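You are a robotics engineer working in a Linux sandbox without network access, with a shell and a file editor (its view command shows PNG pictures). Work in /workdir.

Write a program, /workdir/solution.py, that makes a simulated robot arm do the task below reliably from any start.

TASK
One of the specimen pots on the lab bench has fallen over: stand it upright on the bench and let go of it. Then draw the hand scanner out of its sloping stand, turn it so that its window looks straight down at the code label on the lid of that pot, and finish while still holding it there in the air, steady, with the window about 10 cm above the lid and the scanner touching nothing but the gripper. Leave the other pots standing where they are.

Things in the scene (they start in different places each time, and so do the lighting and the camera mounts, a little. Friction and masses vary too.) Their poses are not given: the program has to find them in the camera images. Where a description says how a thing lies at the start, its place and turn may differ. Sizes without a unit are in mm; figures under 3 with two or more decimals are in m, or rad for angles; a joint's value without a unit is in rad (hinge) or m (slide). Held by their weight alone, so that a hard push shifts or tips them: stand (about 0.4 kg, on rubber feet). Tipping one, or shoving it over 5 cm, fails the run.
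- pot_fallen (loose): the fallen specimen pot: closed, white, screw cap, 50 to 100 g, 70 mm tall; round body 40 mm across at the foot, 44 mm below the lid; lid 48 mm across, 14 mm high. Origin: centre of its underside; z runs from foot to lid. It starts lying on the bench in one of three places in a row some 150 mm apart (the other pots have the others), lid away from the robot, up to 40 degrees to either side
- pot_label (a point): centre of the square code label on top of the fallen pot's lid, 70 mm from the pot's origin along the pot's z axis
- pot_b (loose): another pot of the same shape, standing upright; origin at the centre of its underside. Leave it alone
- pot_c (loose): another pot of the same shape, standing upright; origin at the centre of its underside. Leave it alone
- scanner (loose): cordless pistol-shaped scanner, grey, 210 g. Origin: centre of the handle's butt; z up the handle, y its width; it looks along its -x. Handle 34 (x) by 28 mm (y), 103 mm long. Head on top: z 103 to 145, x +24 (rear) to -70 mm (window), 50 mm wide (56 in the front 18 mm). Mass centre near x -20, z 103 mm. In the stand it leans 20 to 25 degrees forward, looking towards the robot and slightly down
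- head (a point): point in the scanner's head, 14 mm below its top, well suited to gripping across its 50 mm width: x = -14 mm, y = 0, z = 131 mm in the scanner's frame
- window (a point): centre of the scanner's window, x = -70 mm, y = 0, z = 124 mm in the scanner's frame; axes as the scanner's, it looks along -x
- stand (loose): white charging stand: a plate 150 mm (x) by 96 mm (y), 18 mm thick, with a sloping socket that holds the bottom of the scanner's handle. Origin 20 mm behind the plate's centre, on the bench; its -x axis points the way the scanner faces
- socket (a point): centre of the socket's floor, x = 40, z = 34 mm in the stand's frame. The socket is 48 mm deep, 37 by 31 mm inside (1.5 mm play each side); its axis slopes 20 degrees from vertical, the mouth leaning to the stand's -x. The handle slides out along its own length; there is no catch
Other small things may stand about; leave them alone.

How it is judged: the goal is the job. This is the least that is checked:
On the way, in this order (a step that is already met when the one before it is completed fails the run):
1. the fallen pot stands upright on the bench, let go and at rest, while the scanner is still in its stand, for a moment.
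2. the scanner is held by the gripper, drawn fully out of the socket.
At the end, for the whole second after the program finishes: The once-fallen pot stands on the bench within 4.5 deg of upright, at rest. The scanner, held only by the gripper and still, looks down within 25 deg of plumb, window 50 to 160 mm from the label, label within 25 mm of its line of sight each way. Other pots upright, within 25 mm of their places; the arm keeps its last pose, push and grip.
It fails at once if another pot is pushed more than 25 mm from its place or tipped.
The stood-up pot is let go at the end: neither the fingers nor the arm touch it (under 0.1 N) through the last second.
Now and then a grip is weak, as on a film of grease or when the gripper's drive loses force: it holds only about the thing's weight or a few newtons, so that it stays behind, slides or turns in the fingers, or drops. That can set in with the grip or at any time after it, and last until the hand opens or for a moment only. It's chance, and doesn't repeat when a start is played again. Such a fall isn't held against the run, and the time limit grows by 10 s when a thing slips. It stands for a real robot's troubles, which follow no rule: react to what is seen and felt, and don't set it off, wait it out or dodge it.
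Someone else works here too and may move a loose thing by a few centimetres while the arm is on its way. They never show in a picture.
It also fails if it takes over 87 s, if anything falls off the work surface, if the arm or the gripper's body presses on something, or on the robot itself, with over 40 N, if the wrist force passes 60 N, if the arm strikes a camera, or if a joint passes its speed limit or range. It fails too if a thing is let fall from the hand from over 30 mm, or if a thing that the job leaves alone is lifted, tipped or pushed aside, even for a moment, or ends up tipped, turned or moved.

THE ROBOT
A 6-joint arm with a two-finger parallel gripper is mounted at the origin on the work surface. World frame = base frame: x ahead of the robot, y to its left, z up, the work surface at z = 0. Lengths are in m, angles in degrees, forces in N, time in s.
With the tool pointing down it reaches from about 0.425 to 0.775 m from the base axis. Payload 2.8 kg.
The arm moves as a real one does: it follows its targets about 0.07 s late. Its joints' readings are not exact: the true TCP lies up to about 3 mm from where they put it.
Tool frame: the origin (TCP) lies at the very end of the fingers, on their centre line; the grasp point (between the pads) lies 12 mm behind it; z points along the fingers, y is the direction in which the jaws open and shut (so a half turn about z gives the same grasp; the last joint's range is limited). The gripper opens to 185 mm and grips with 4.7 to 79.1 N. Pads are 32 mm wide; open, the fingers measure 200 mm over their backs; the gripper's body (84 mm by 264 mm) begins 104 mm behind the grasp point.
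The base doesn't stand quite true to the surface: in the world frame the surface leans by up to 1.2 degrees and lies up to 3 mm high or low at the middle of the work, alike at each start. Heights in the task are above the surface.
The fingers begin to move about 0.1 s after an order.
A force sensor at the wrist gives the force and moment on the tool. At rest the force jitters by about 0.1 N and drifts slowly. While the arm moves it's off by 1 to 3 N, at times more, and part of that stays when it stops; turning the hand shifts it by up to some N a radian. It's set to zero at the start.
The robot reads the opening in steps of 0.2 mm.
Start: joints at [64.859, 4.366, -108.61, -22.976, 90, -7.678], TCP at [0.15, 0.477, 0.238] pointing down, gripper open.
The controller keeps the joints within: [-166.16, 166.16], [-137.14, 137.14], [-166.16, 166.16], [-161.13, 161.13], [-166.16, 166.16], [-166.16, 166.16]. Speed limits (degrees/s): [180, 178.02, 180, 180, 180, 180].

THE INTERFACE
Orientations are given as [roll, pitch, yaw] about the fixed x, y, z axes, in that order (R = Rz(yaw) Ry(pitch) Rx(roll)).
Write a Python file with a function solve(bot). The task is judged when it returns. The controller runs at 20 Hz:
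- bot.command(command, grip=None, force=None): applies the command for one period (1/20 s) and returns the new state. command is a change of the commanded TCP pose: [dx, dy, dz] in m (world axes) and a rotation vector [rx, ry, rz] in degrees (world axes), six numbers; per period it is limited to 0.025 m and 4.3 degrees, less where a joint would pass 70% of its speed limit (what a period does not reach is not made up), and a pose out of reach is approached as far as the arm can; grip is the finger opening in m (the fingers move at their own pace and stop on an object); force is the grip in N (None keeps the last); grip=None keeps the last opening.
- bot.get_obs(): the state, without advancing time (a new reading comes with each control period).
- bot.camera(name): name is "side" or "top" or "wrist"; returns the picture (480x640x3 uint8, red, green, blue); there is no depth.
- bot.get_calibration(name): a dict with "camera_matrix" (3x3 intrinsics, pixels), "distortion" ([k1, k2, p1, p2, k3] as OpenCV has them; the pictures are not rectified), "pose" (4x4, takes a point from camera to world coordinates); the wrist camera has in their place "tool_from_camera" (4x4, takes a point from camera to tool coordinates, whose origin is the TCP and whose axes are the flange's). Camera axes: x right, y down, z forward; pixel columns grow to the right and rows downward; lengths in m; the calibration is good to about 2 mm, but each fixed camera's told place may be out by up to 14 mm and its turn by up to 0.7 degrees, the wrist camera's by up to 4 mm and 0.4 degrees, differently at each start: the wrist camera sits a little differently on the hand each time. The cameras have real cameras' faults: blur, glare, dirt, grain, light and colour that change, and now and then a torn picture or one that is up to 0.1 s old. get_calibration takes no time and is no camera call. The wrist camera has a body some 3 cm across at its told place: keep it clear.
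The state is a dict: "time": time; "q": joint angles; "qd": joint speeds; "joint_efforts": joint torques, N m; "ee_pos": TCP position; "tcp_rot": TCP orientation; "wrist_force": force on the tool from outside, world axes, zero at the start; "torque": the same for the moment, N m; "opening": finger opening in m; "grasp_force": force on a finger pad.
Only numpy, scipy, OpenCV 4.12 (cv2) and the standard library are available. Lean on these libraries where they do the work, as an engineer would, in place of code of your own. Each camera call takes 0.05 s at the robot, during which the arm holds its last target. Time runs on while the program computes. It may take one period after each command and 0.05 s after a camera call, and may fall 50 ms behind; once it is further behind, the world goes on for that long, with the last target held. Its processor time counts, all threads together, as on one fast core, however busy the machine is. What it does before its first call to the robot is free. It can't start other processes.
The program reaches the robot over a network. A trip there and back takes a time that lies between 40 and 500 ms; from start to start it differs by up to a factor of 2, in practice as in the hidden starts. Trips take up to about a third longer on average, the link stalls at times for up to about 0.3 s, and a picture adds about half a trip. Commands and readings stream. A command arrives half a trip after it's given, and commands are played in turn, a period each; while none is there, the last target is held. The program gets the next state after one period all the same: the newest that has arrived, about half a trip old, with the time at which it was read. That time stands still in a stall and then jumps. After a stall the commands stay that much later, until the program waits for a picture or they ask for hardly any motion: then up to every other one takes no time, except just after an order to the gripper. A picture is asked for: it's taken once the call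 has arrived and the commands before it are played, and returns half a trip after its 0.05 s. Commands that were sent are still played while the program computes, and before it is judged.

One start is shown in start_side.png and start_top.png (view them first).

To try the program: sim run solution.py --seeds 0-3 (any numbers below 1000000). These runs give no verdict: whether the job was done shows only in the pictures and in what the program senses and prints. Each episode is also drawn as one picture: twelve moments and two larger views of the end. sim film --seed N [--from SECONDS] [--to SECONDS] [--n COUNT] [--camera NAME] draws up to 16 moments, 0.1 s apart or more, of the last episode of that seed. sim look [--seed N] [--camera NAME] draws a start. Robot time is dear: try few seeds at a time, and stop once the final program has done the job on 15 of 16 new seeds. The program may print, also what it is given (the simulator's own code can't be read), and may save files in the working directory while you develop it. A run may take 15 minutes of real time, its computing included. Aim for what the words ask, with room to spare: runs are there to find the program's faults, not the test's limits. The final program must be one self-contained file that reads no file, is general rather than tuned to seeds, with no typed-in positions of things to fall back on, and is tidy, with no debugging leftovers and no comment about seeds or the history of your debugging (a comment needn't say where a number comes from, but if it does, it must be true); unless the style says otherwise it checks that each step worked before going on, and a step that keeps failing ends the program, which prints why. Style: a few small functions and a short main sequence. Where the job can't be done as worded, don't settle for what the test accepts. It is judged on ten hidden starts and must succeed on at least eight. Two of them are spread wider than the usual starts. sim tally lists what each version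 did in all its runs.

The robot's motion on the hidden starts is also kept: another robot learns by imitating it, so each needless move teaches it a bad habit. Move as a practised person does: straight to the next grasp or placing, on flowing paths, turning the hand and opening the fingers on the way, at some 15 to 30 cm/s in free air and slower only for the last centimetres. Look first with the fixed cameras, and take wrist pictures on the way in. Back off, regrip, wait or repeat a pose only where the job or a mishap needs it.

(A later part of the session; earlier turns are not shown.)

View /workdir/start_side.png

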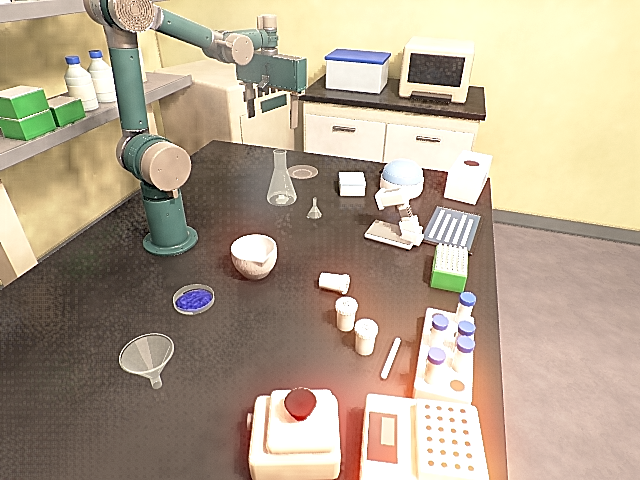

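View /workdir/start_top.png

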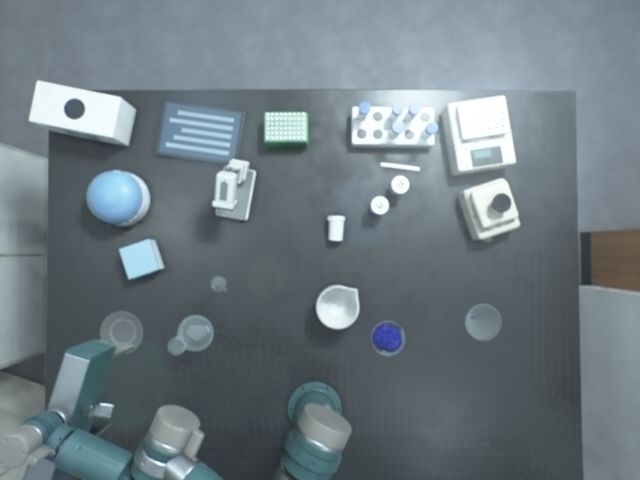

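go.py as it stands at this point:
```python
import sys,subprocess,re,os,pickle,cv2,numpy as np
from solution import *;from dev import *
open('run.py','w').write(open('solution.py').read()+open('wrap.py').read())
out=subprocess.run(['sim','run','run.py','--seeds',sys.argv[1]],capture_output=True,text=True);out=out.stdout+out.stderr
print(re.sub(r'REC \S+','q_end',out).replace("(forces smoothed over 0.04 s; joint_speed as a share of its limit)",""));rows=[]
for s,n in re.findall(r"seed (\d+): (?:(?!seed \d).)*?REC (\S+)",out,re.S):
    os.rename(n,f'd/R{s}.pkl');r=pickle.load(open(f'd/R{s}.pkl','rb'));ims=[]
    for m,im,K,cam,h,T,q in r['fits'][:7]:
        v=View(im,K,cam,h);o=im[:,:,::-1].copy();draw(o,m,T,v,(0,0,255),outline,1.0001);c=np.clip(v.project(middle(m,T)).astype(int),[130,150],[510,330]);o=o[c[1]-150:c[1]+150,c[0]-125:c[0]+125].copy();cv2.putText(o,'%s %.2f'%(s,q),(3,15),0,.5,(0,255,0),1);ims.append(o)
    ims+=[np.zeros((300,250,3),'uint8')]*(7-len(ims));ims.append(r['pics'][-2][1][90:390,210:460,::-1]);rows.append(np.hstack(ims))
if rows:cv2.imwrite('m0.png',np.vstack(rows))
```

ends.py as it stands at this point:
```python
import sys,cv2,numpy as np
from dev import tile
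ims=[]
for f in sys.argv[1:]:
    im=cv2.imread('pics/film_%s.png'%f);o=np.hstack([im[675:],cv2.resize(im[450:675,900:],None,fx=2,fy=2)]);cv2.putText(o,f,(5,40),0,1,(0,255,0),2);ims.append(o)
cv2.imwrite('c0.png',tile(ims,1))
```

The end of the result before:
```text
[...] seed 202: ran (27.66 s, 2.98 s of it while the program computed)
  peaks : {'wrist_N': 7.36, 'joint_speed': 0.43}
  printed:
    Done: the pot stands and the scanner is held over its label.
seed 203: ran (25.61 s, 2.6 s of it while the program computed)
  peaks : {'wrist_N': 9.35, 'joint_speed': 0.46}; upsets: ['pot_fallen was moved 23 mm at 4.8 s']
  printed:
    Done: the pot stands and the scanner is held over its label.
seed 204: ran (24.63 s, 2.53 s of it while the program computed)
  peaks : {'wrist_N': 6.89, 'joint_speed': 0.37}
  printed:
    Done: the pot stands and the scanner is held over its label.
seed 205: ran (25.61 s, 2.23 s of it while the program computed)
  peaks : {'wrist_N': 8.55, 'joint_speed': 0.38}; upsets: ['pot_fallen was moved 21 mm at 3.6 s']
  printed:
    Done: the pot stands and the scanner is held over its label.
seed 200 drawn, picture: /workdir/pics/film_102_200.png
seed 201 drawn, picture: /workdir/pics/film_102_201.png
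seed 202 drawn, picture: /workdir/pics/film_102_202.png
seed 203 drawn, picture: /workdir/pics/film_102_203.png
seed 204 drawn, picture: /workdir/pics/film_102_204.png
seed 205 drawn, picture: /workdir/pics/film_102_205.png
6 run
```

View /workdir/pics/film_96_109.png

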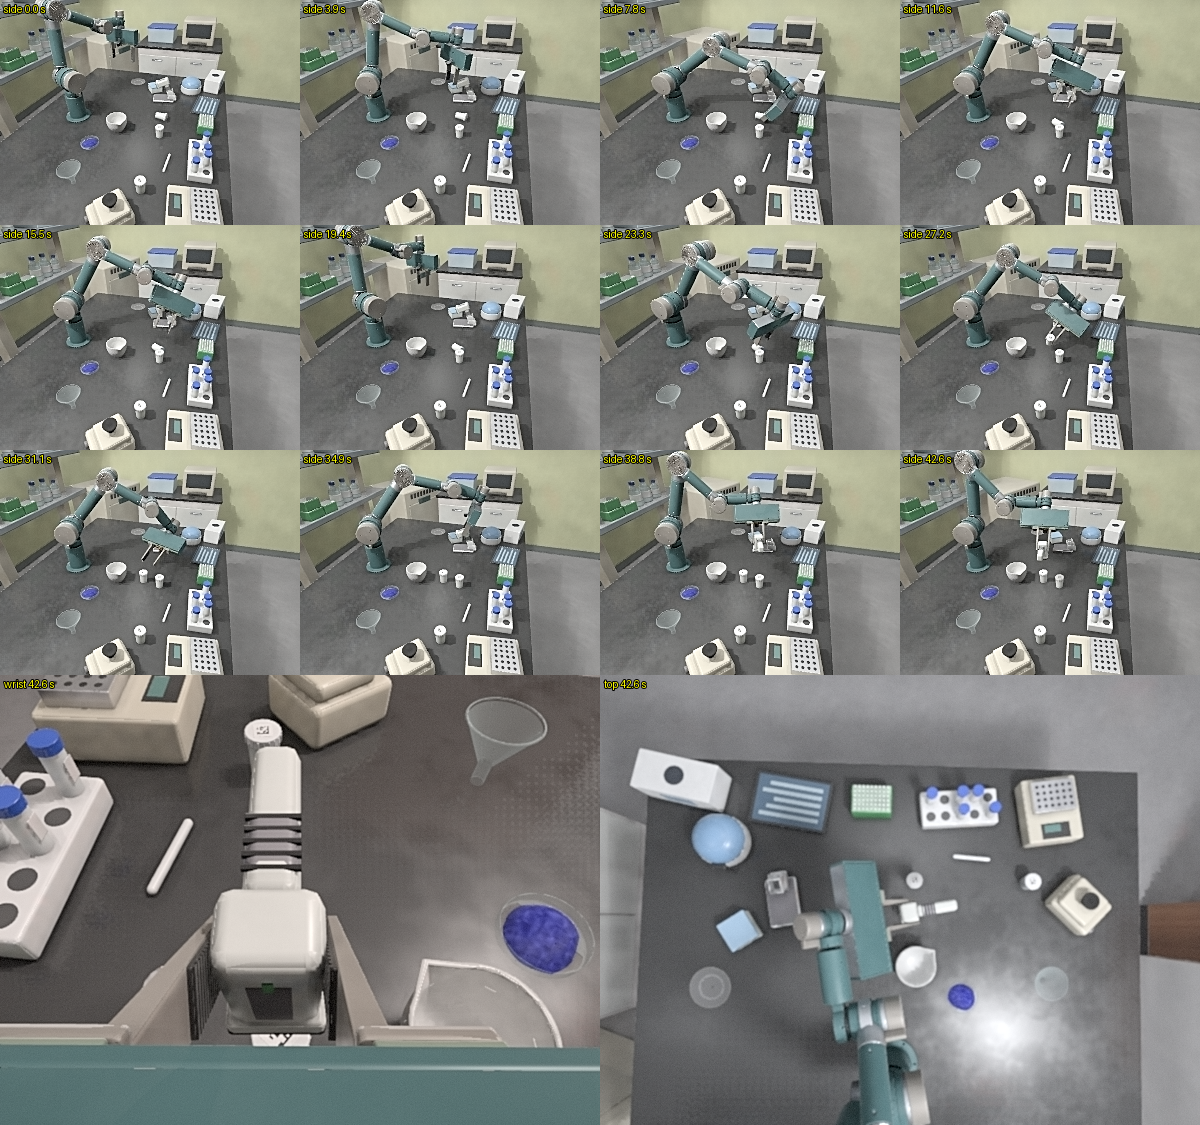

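```bash
cd /workdir && python3 go.py 200 | grep -v "other"; python3 - <<'E'
import pickle,numpy as np
L=pickle.load(open('d/R200.pkl','rb'))['log']
F=np.array([np.linalg.norm(o['wrist_force']) for o in L]);i=F.argmax()
for o in L[max(i-8,0):i+10]:print(round(o['time'],2),(o['ee_pos']*1e3).round(1),o['wrist_force'].round(1),round(o['opening']*1e3,1),round(o['grasp_force'],1),(o['c'][:3]*1e3).round(1))
E
python3 ends.py 102_200 102_201 102_202 102_203 102_204 102_205; python3 -c "
import cv2;cv2.imwrite('c0.png',cv2.resize(cv2.imread('c0.png'),None,fx=.75,fy=.75,interpolation=cv2.INTER_AREA))"
```

View /workdir/c0.png

```text
seed 200: ran (24.77 s, 2.41 s of it while the program computed)
  peaks : {'wrist_N': 13.65, 'joint_speed': 0.47}
  printed:
      1.4 pot_grasp at [-4.  0. 28.] fgap=33 bgap=10
      5.5 locate POT q=[0.89, 0.31] shift=[-9. -3. -0.] turn=0.4
      5.6 pot_grasp at [-4.  0. 28.] fgap=32 bgap=10
      7.2 grip True open=42.3 F=15.0 lean=17
     11.0 in_hand POT cam=-0.1 q=0.64 d=[-0.8  0.  -1.4] rot=[-0.  -2.  -0.2]
     12.2 follow STOP left=6.5mm dF=[-3.5 -0.  13.3] open=42.3 F=14.8
     12.7 locate POT q=[0.77, 0.28] shift=[1. 1. 0.] turn=11.0
     16.6 locate STATION q=[0.45, 0.45] shift=[-34.   2.  -1.] turn=0.5
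     16.7 locate STATION q=[0.5, 0.44] shift=[-7. -7. -0.] turn=0.0
     18.2 grip True open=49.7 F=45.0 lean=22
     21.3 in_hand SCANNER cam=-0.4 q=0.68 d=[-0.9 -0.  -3.9] rot=[-0.1 -0.7  0.2]
     21.3 locate POT q=[0.84, 0.26] shift=[ 1. -2. -0.] turn=2.3
     23.0 in_hand SCANNER cam=-0.0 q=0.69 d=[-0.  -0.  -0.2] rot=[-0.4 -0.1 -0.8]
     23.2 locate side q=0.95 [9. 5.]
    Done: the pot stands and the scanner is held over its label.
    q_end [   2.   15. -124.  -51.   46.   86.]
seed 200 drawn, picture: /workdir/pics/film_103_200.png
1 run

11.82 [498.8 -97.   25. ] [ 0.1  1.1 -0.1] 42.3 15.0 [ 0.   0.  -0.5]
11.88 [498.8 -97.   24.4] [0.2 1.2 0.1] 42.3 15.0 [ 0.   0.  -0.5]
11.93 [498.8 -96.9  23.9] [0.1 1.2 0.2] 42.3 15.0 [ 0.   0.  -0.5]
11.97 [498.7 -96.9  23.4] [0.2 1.2 0.1] 42.3 15.0 [ 0.   0.  -0.5]
12.03 [498.7 -96.9  22.9] [ 0.2  1.4 -0.2] 42.3 15.0 [ 0.   0.  -0.5]
12.07 [498.7 -96.9  22.4] [0.3 1.3 0.2] 42.3 15.0 [ 0.   0.  -0.5]
12.12 [498.8 -96.9  21.9] [-1.2  2.   5.2] 42.3 14.9 [ 0.   0.  -0.5]
12.18 [499.1 -96.9  21.8] [-3.4  1.2 13.5] 42.3 14.8 [0.2 0.5 2. ]
12.22 [499.2 -96.9  21.8] [-4.   1.4 15.2] 42.3 14.7 [0. 0. 0.]
12.28 [499.4 -96.9  21.8] [-3.3  1.2 11.7] 42.3 14.8 [0. 0. 0.]
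12.32 [499.4 -96.8  21.8] [-3.1  0.9 10.4] 42.3 14.8 [0. 0. 0.]
12.38 [499.4 -96.8  21.8] [-1.   1.8  0.4] 45.3 0.0 [0. 0. 0.]
12.43 [499.4 -96.8  21.8] [-0.4  1.2  0.4] 52.4 0.0 [0. 0. 0.]
12.47 [499.4 -96.8  21.8] [0.4 1.  1. ] 61.1 0.0 [0. 0. 0.]
12.53 [499.1 -96.6  21.8] [-0.1  1.3  0.9] 69.8 0.0 [0. 0. 0.]
12.57 [499.  -96.5  21.9] [-0.1  1.3  0.9] 73.9 0.0 [0. 0. 0.]
12.91 [498.5 -96.   21.9] [-0.   1.2  1. ] 75.9 0.0 [0. 0. 0.]
12.96 [498.5 -96.   21.9] [0.  1.3 0.8] 75.9 0.0 [-0.  -0.2  0.3]
```

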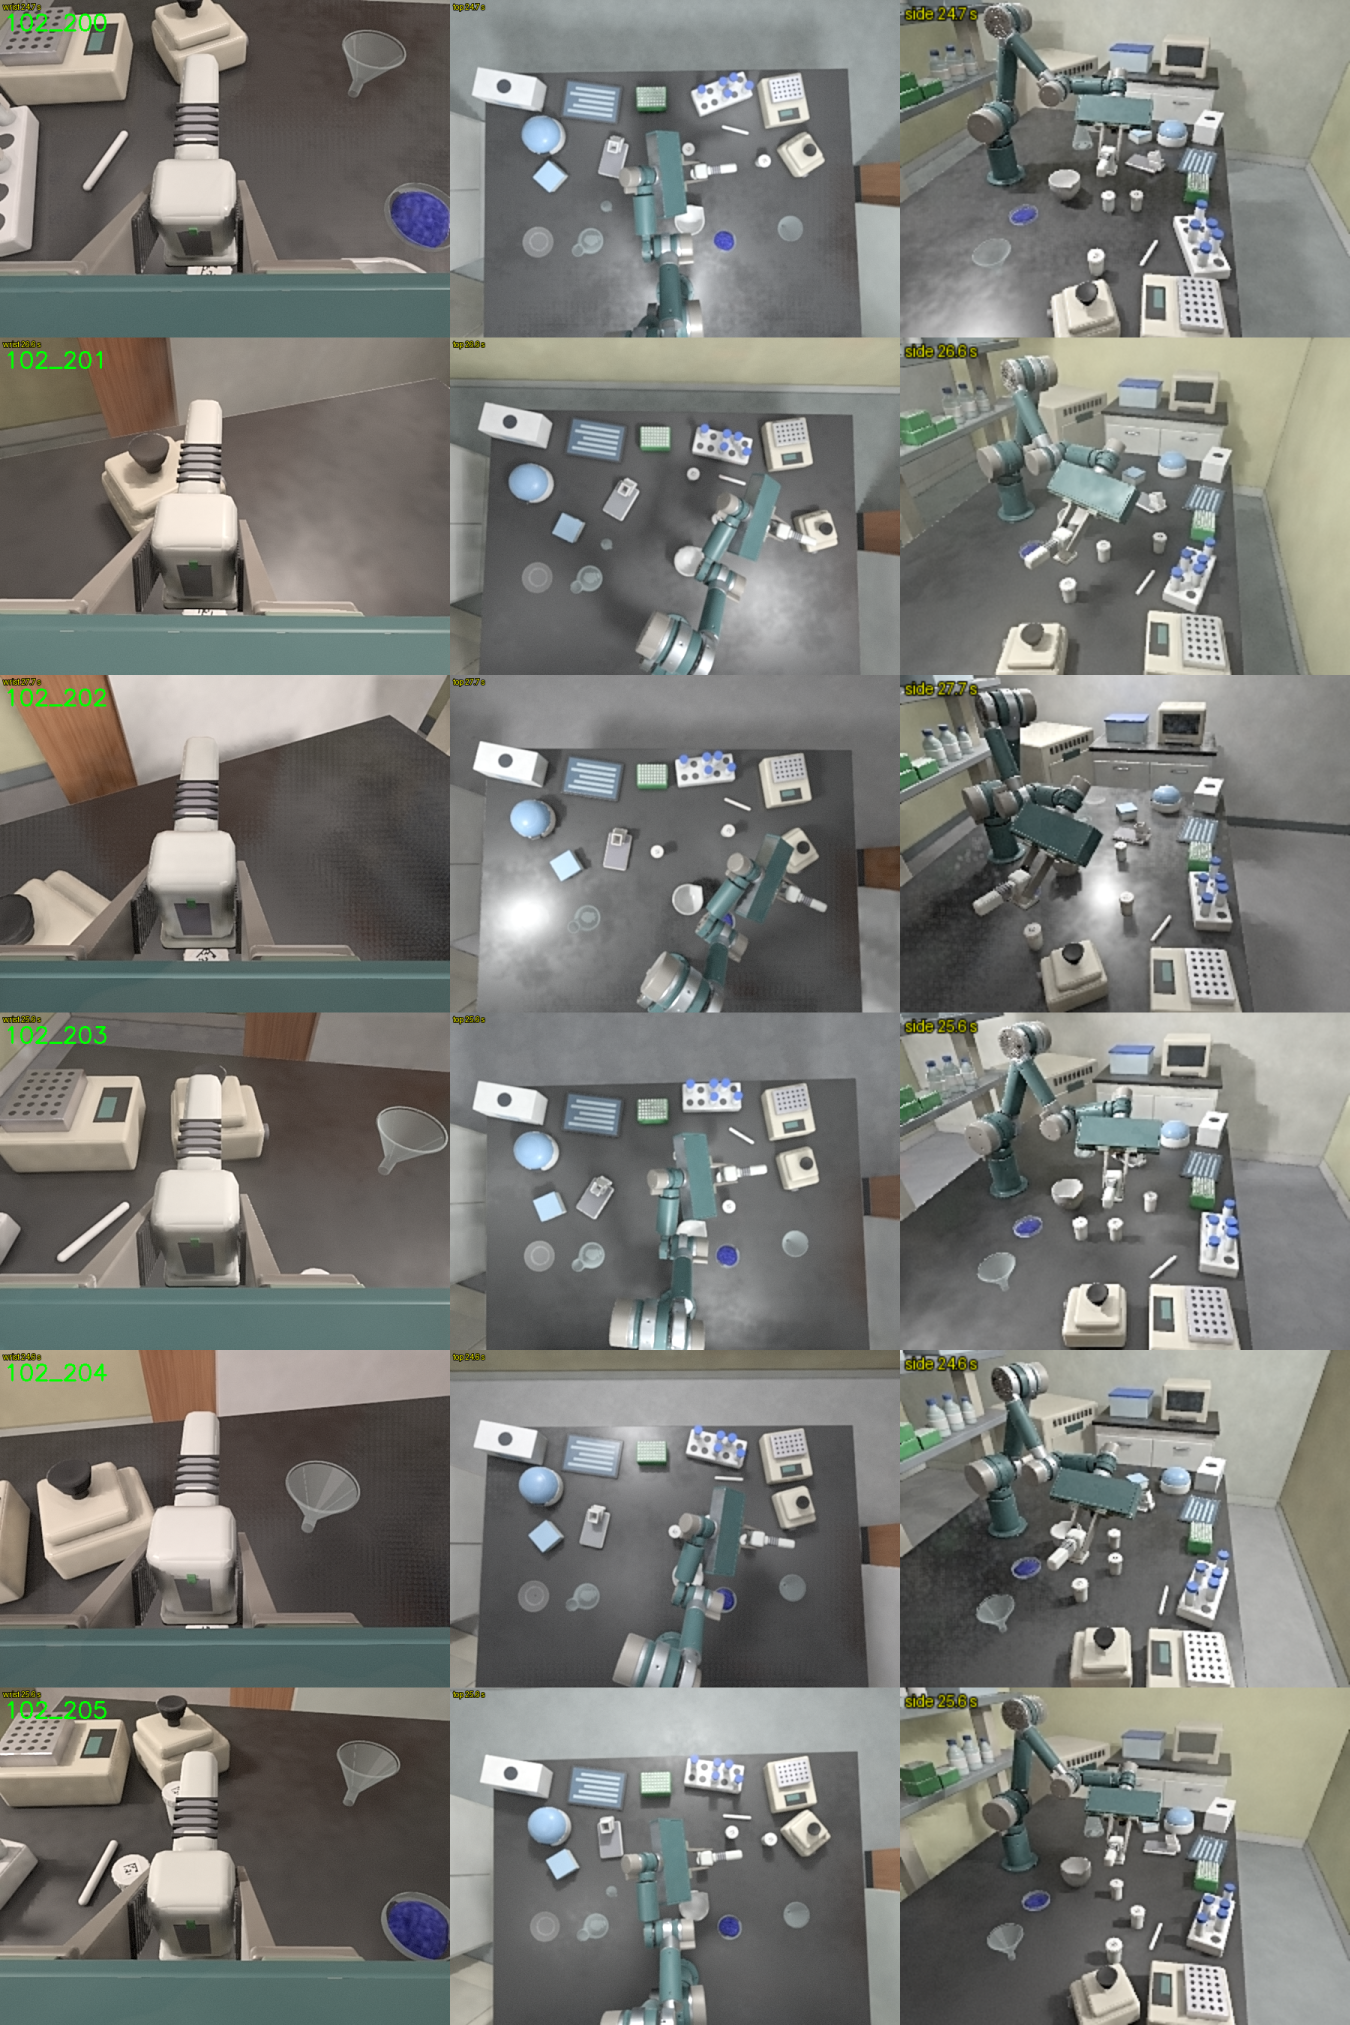

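```bash
cd /workdir && sim run solution.py --seeds 206-210 | sed 's/(forces smoothed.*limit)//'
```

```text
seed 206: ran (24.84 s, 2.52 s of it while the program computed)
  peaks : {'wrist_N': 8.27, 'joint_speed': 0.44}; upsets: ['pot_fallen was moved 22 mm at 4.8 s']
  printed:
    Done: the pot stands and the scanner is held over its label.
seed 207: ran (23.17 s, 2.42 s of it while the program computed)
  peaks : {'wrist_N': 7.7, 'joint_speed': 0.47}; upsets: ['pot_fallen was moved 16 mm at 3.9 s']
  printed:
    Done: the pot stands and the scanner is held over its label.
seed 208: ran (24.73 s, 2.54 s of it while the program computed)
  peaks : {'wrist_N': 7.4, 'joint_speed': 0.47}
  printed:
    Done: the pot stands and the scanner is held over its label.
seed 209: ran (25.38 s, 2.29 s of it while the program computed)
  peaks : {'wrist_N': 13.66, 'joint_speed': 0.39}
  printed:
    Done: the pot stands and the scanner is held over its label.
seed 210: ran (25.36 s, 2.08 s of it while the program computed)
  peaks : {'wrist_N': 8.33, 'joint_speed': 0.46}; upsets: ['pot_fallen was moved 23 mm at 4.5 s']
  printed:
    Done: the pot stands and the scanner is held over its label.
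seed 206 drawn, picture: /workdir/pics/film_108_206.png
seed 207 drawn, picture: /workdir/pics/film_108_207.png
seed 208 drawn, picture: /workdir/pics/film_108_208.png
seed 209 drawn, picture: /workdir/pics/film_108_209.png
seed 210 drawn, picture: /workdir/pics/film_108_210.png
5 run
```

```bash
cd /workdir && sim run solution.py --seeds 211-215 | sed 's/(forces smoothed.*limit)//' | tee o.txt; python3 ends.py 108_206 108_207 108_208 108_209 108_210; mv c0.png c1.png; python3 ends.py $(grep -o 'film_[0-9_]*' o.txt | sed 's/film_//')
```

View /workdir/c1.png

View /workdir/c0.png

```text
seed 211: ran (26.88 s, 2.41 s of it while the program computed)
  peaks : {'wrist_N': 10.87, 'joint_speed': 0.47}; upsets: ['pot_fallen was moved 22 mm at 3.8 s']
  printed:
    Done: the pot stands and the scanner is held over its label.
seed 212: ran (25.22 s, 2.02 s of it while the program computed)
  peaks : {'wrist_N': 10.33, 'joint_speed': 0.47}
  printed:
    Done: the pot stands and the scanner is held over its label.
seed 213: ran (25.17 s, 2.27 s of it while the program computed)
  peaks : {'wrist_N': 9.56, 'joint_speed': 0.45}
  printed:
    Done: the pot stands and the scanner is held over its label.
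seed 214: ran (35.61 s, 8.58 s of it while the program computed)
  peaks : {'wrist_N': 13.61, 'joint_speed': 0.37}; upsets: ['pot_fallen was moved 24 mm at 4.2 s']
  printed:
    Done: the pot stands and the scanner is held over its label.
seed 215: ran (26.15 s, 1.79 s of it while the program computed)
  peaks : {'wrist_N': 9.34, 'joint_speed': 0.46}; upsets: ['pot_fallen was moved 25 mm at 3.8 s']
  printed:
    Done: the pot stands and the scanner is held over its label.
seed 211 drawn, picture: /workdir/pics/film_113_211.png
seed 212 drawn, picture: /workdir/pics/film_113_212.png
seed 213 drawn, picture: /workdir/pics/film_113_213.png
seed 214 drawn, picture: /workdir/pics/film_113_214.png
seed 215 drawn, picture: /workdir/pics/film_113_215.png
5 run
```

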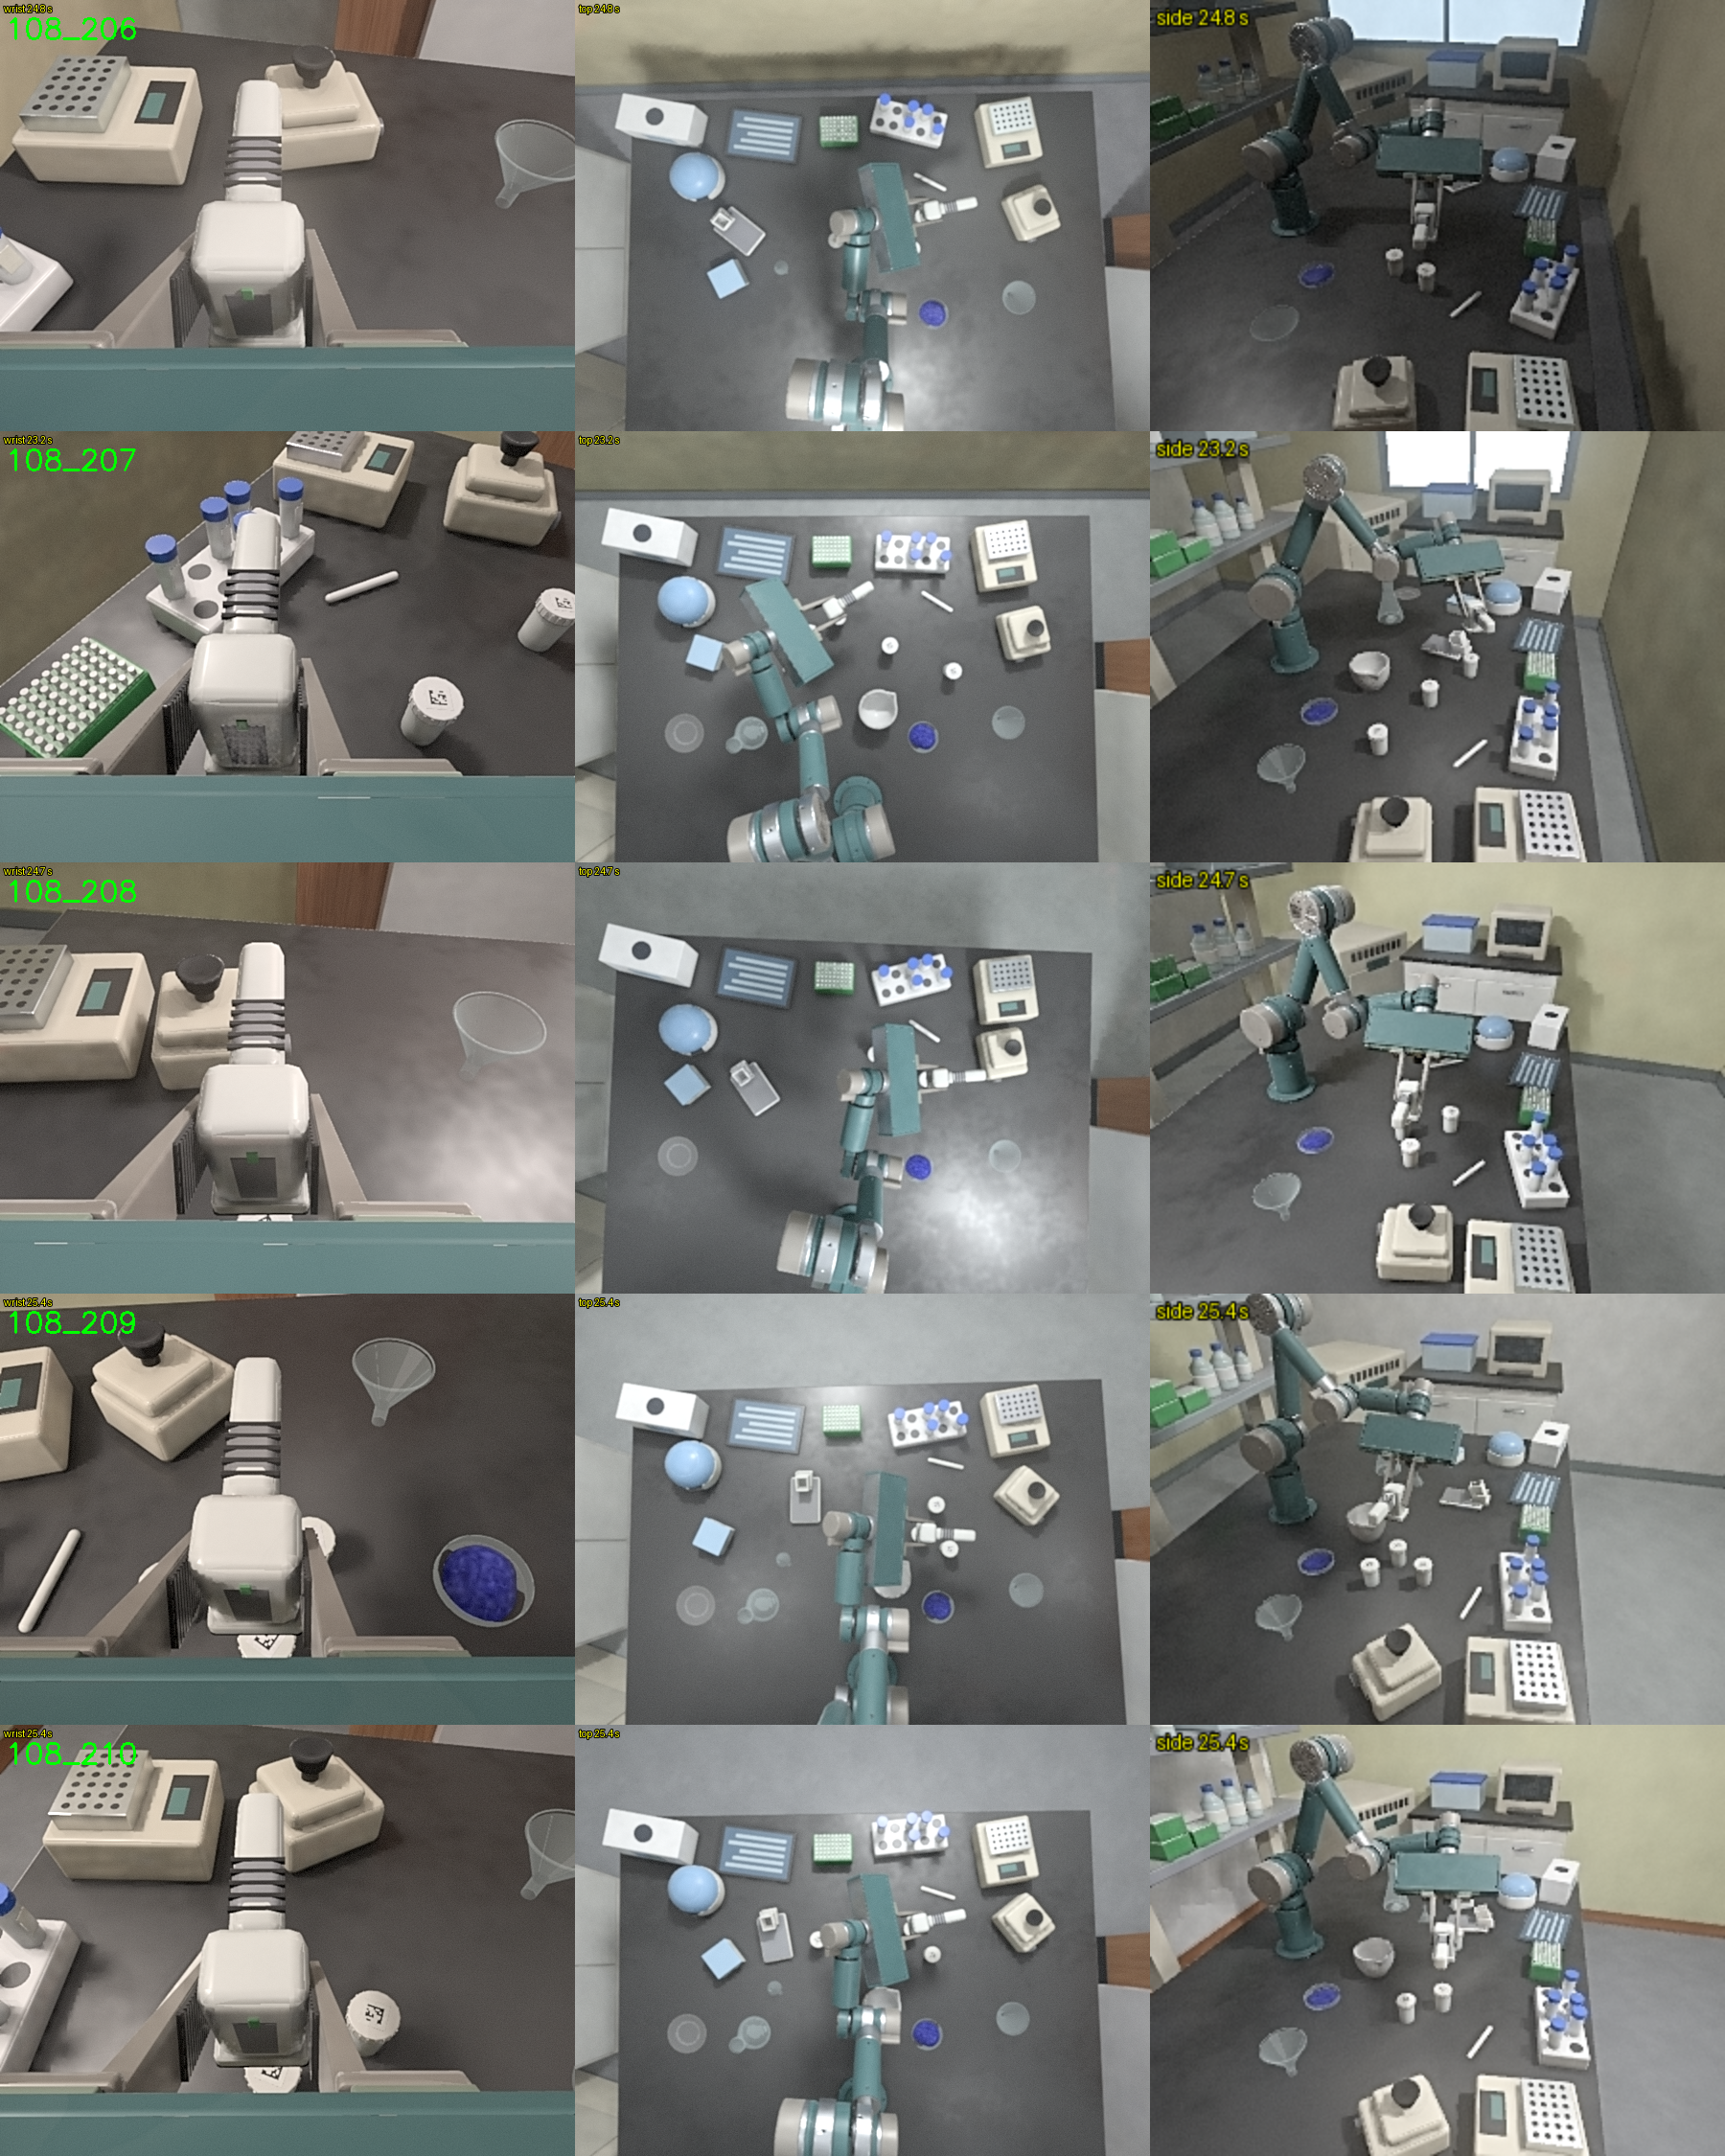

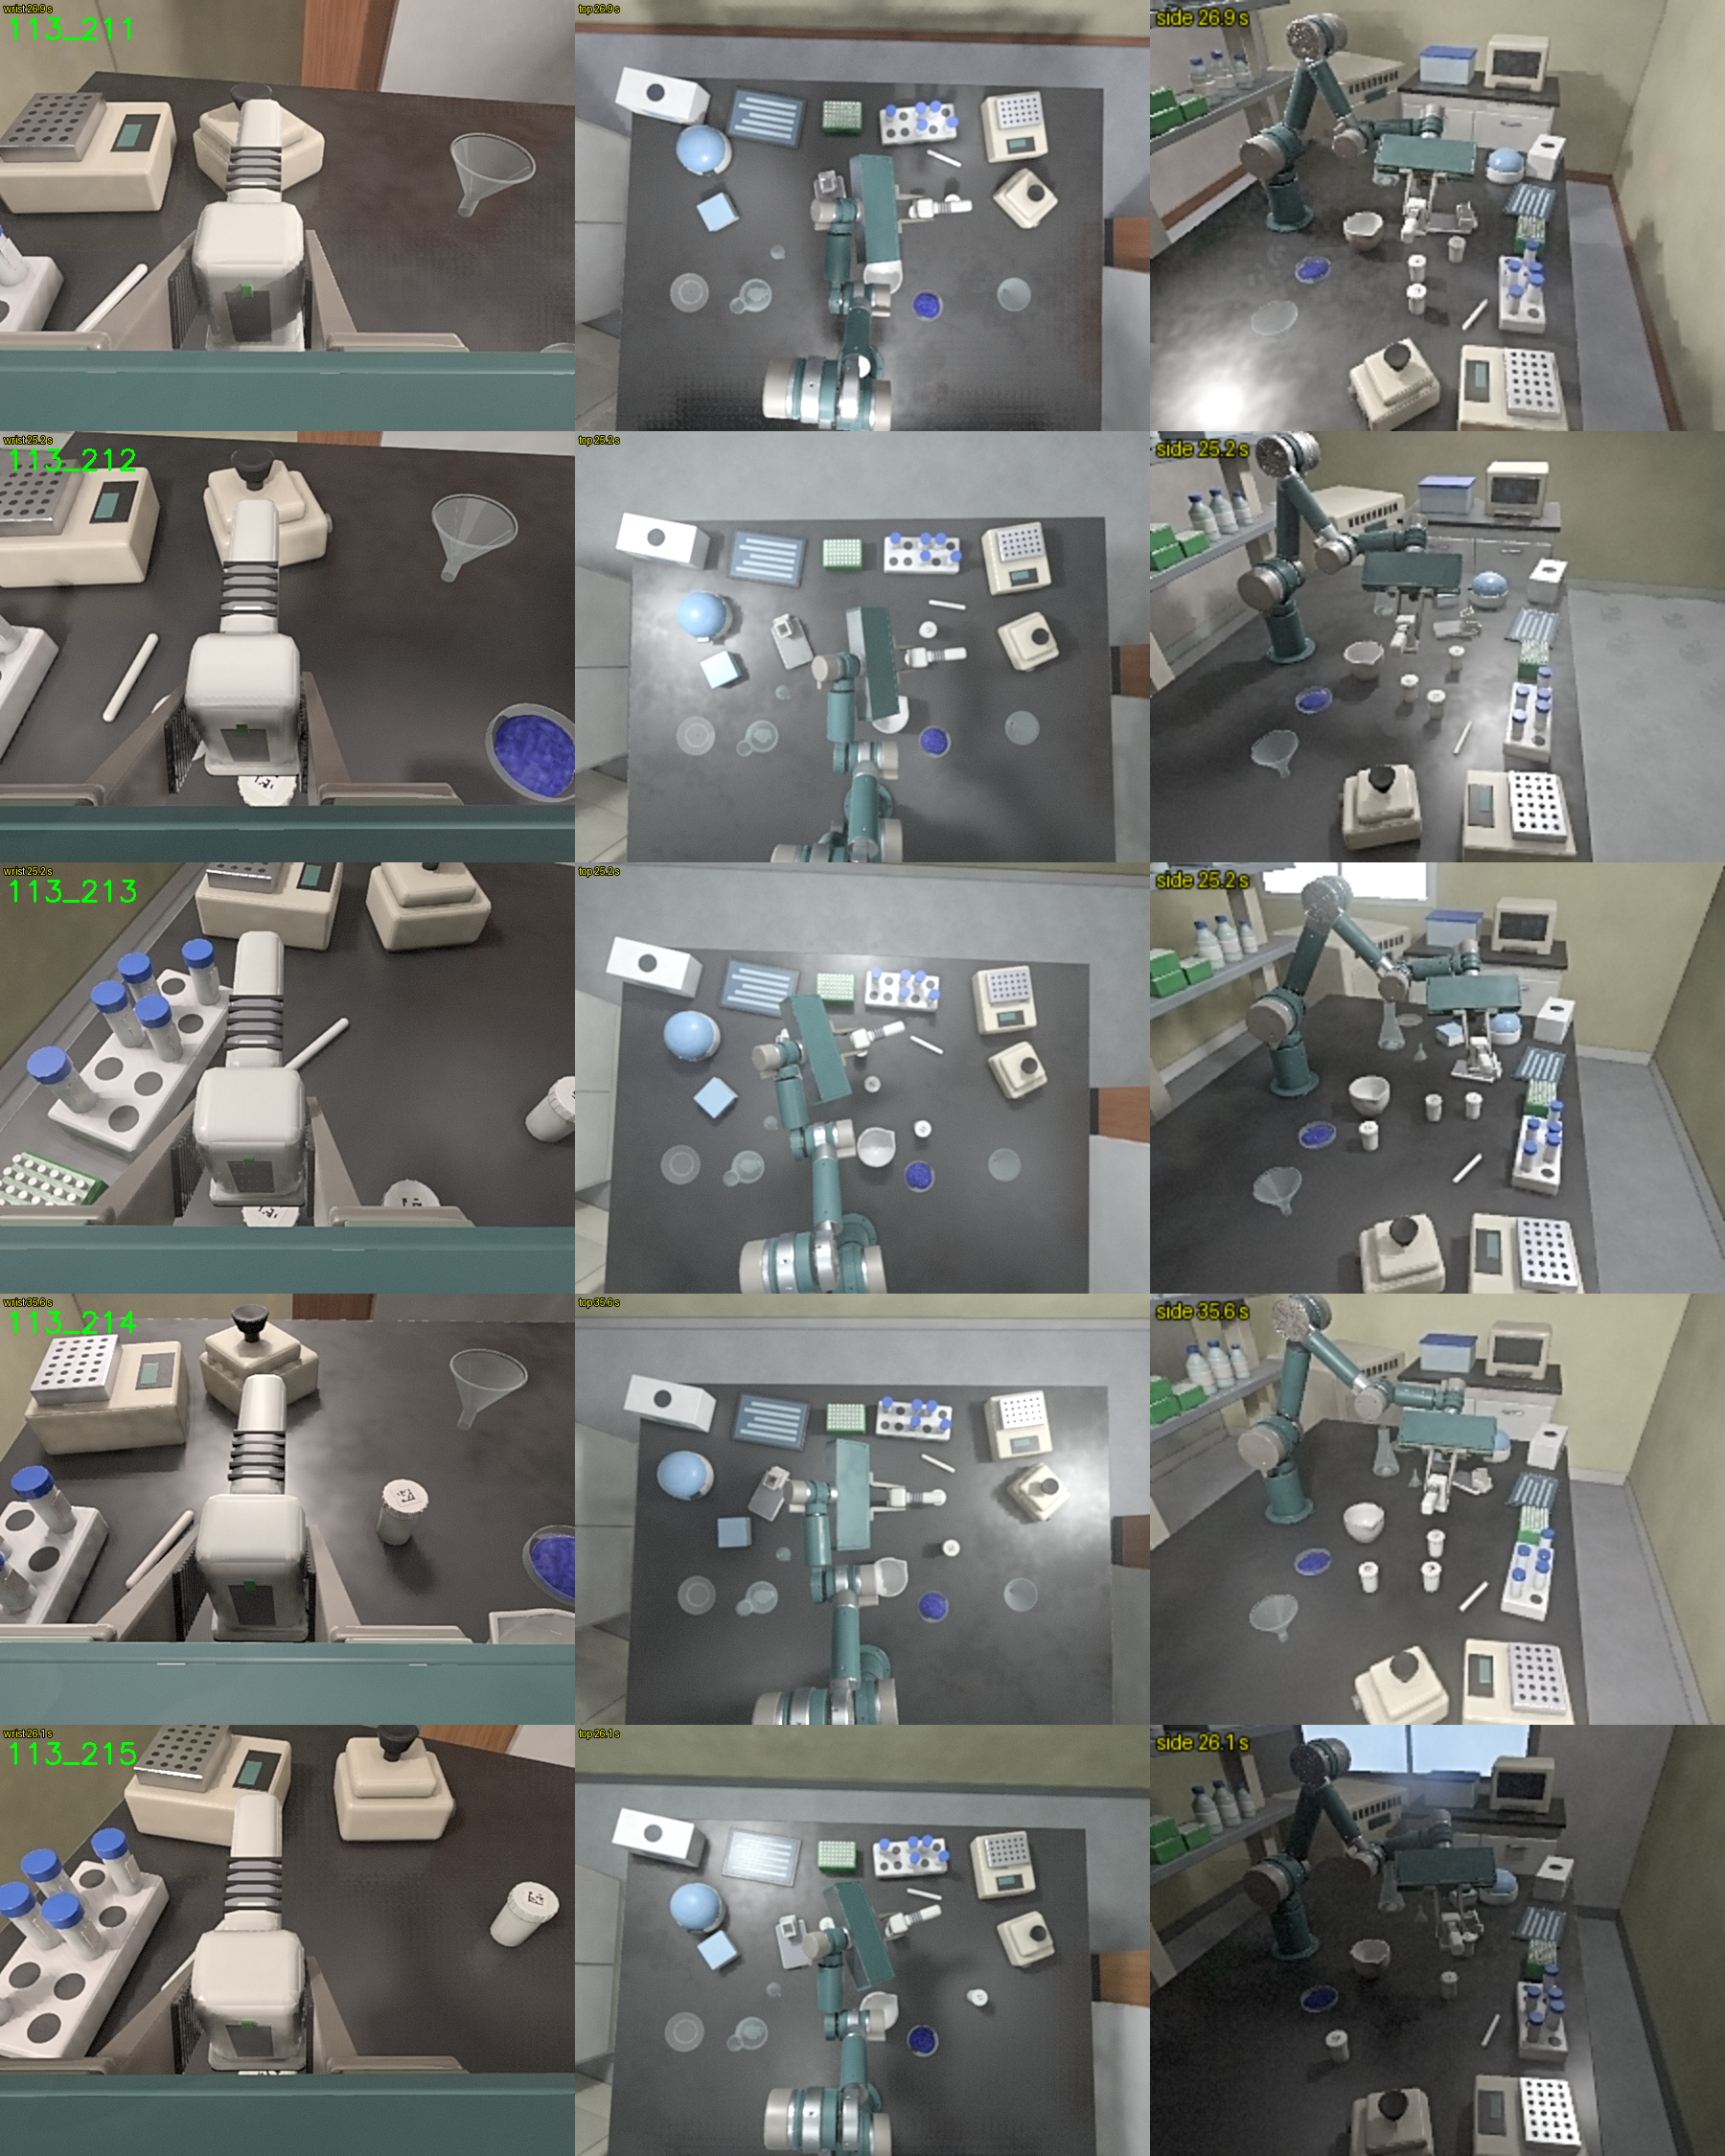

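View /workdir/pics/film_113_214.png

```bash
cd /workdir && python3 - <<'E'
import cv2,numpy as np
r=[]
for f in ('108_206','108_208','108_210','113_215'):
    im=cv2.imread(f'pics/film_{f}.png');o=cv2.resize(np.hstack([im[:225,:300],im[450:675,:900]]),None,fx=1.5,fy=1.5);cv2.putText(o,f,(5,40),0,.8,(0,255,0),2);r.append(o)
cv2.imwrite('c0.png',np.vstack(r))
E
sim tally | tail -25; md5sum solution.py; wc -l solution.py; grep -n -i "seed\|debug\|open(" solution.py
```

View /workdir/c0.png

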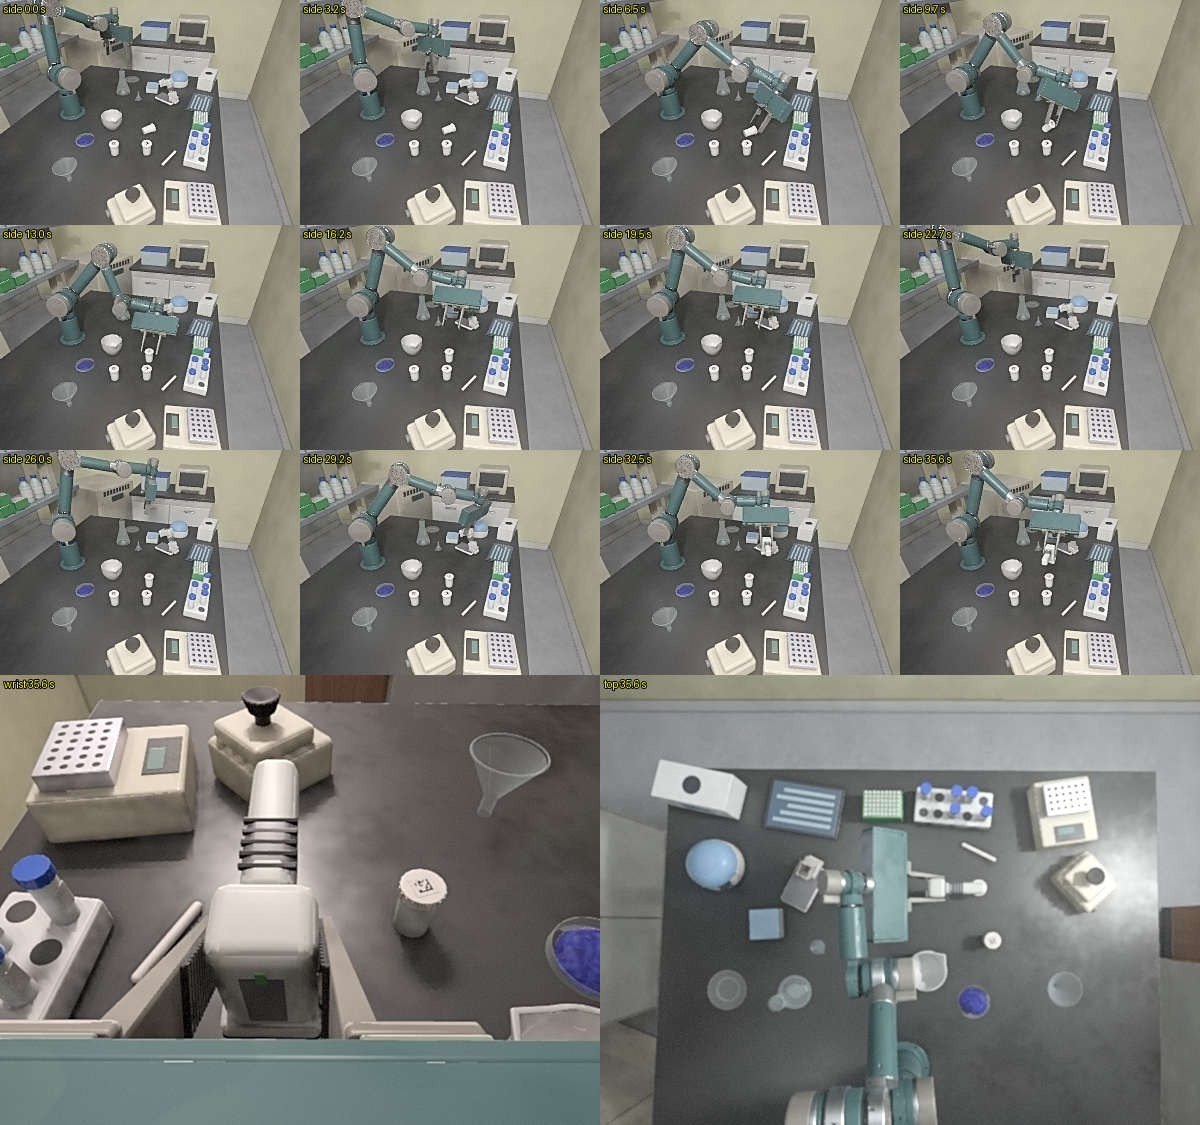

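```text
versions 1-18: 71 runs
version 19, solution.py: 4 runs, on seeds 100-103; peak wrist force 32 N, highest fall 0 mm, largest shift of a thing to be left alone 24 mm
version 20, run.py: 1 runs, on seeds 102; peak wrist force 32 N, highest fall 0 mm, largest shift of a thing to be left alone 24 mm
version 21, grab.py: 4 runs, on seeds 100-103; peak wrist force 0 N, highest fall 0 mm, largest shift of a thing to be left alone 0 mm
version 22, solution.py: 6 runs, on seeds 102-107; peak wrist force 21 N, highest fall 0 mm, largest shift of a thing to be left alone 0 mm
version 23, run.py: 1 runs, on seeds 105; peak wrist force 18 N, highest fall 0 mm, largest shift of a thing to be left alone 0 mm
version 24, run.py: 1 runs, on seeds 105; peak wrist force 11 N, highest fall 0 mm, largest shift of a thing to be left alone 0 mm
version 25, solution.py: 5 runs, on seeds 108-112; peak wrist force 10 N, highest fall 0 mm, largest shift of a thing to be left alone 0 mm
version 26, run.py: 1 runs, on seeds 109; peak wrist force 18 N, highest fall 22 mm, largest shift of a thing to be left alone 0 mm
version 27, run.py: 1 runs, on seeds 111; peak wrist force 9 N, highest fall 142 mm, largest shift of a thing to be left alone 0 mm
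version 28, run.py: 1 runs, on seeds 109; peak wrist force 12 N, highest fall 22 mm, largest shift of a thing to be left alone 0 mm
version 29, solution.py as it stands: 16 runs, on seeds 200-215; peak wrist force 17 N, highest fall 0 mm, largest shift of a thing to be left alone 5 mm
version 30, run.py: 1 runs, on seeds 200; peak wrist force 14 N, highest fall 0 mm, largest shift of a thing to be left alone 0 mm
ca5cb8fa572fdc2d7a59454213878d7a  solution.py
873 solution.py
```

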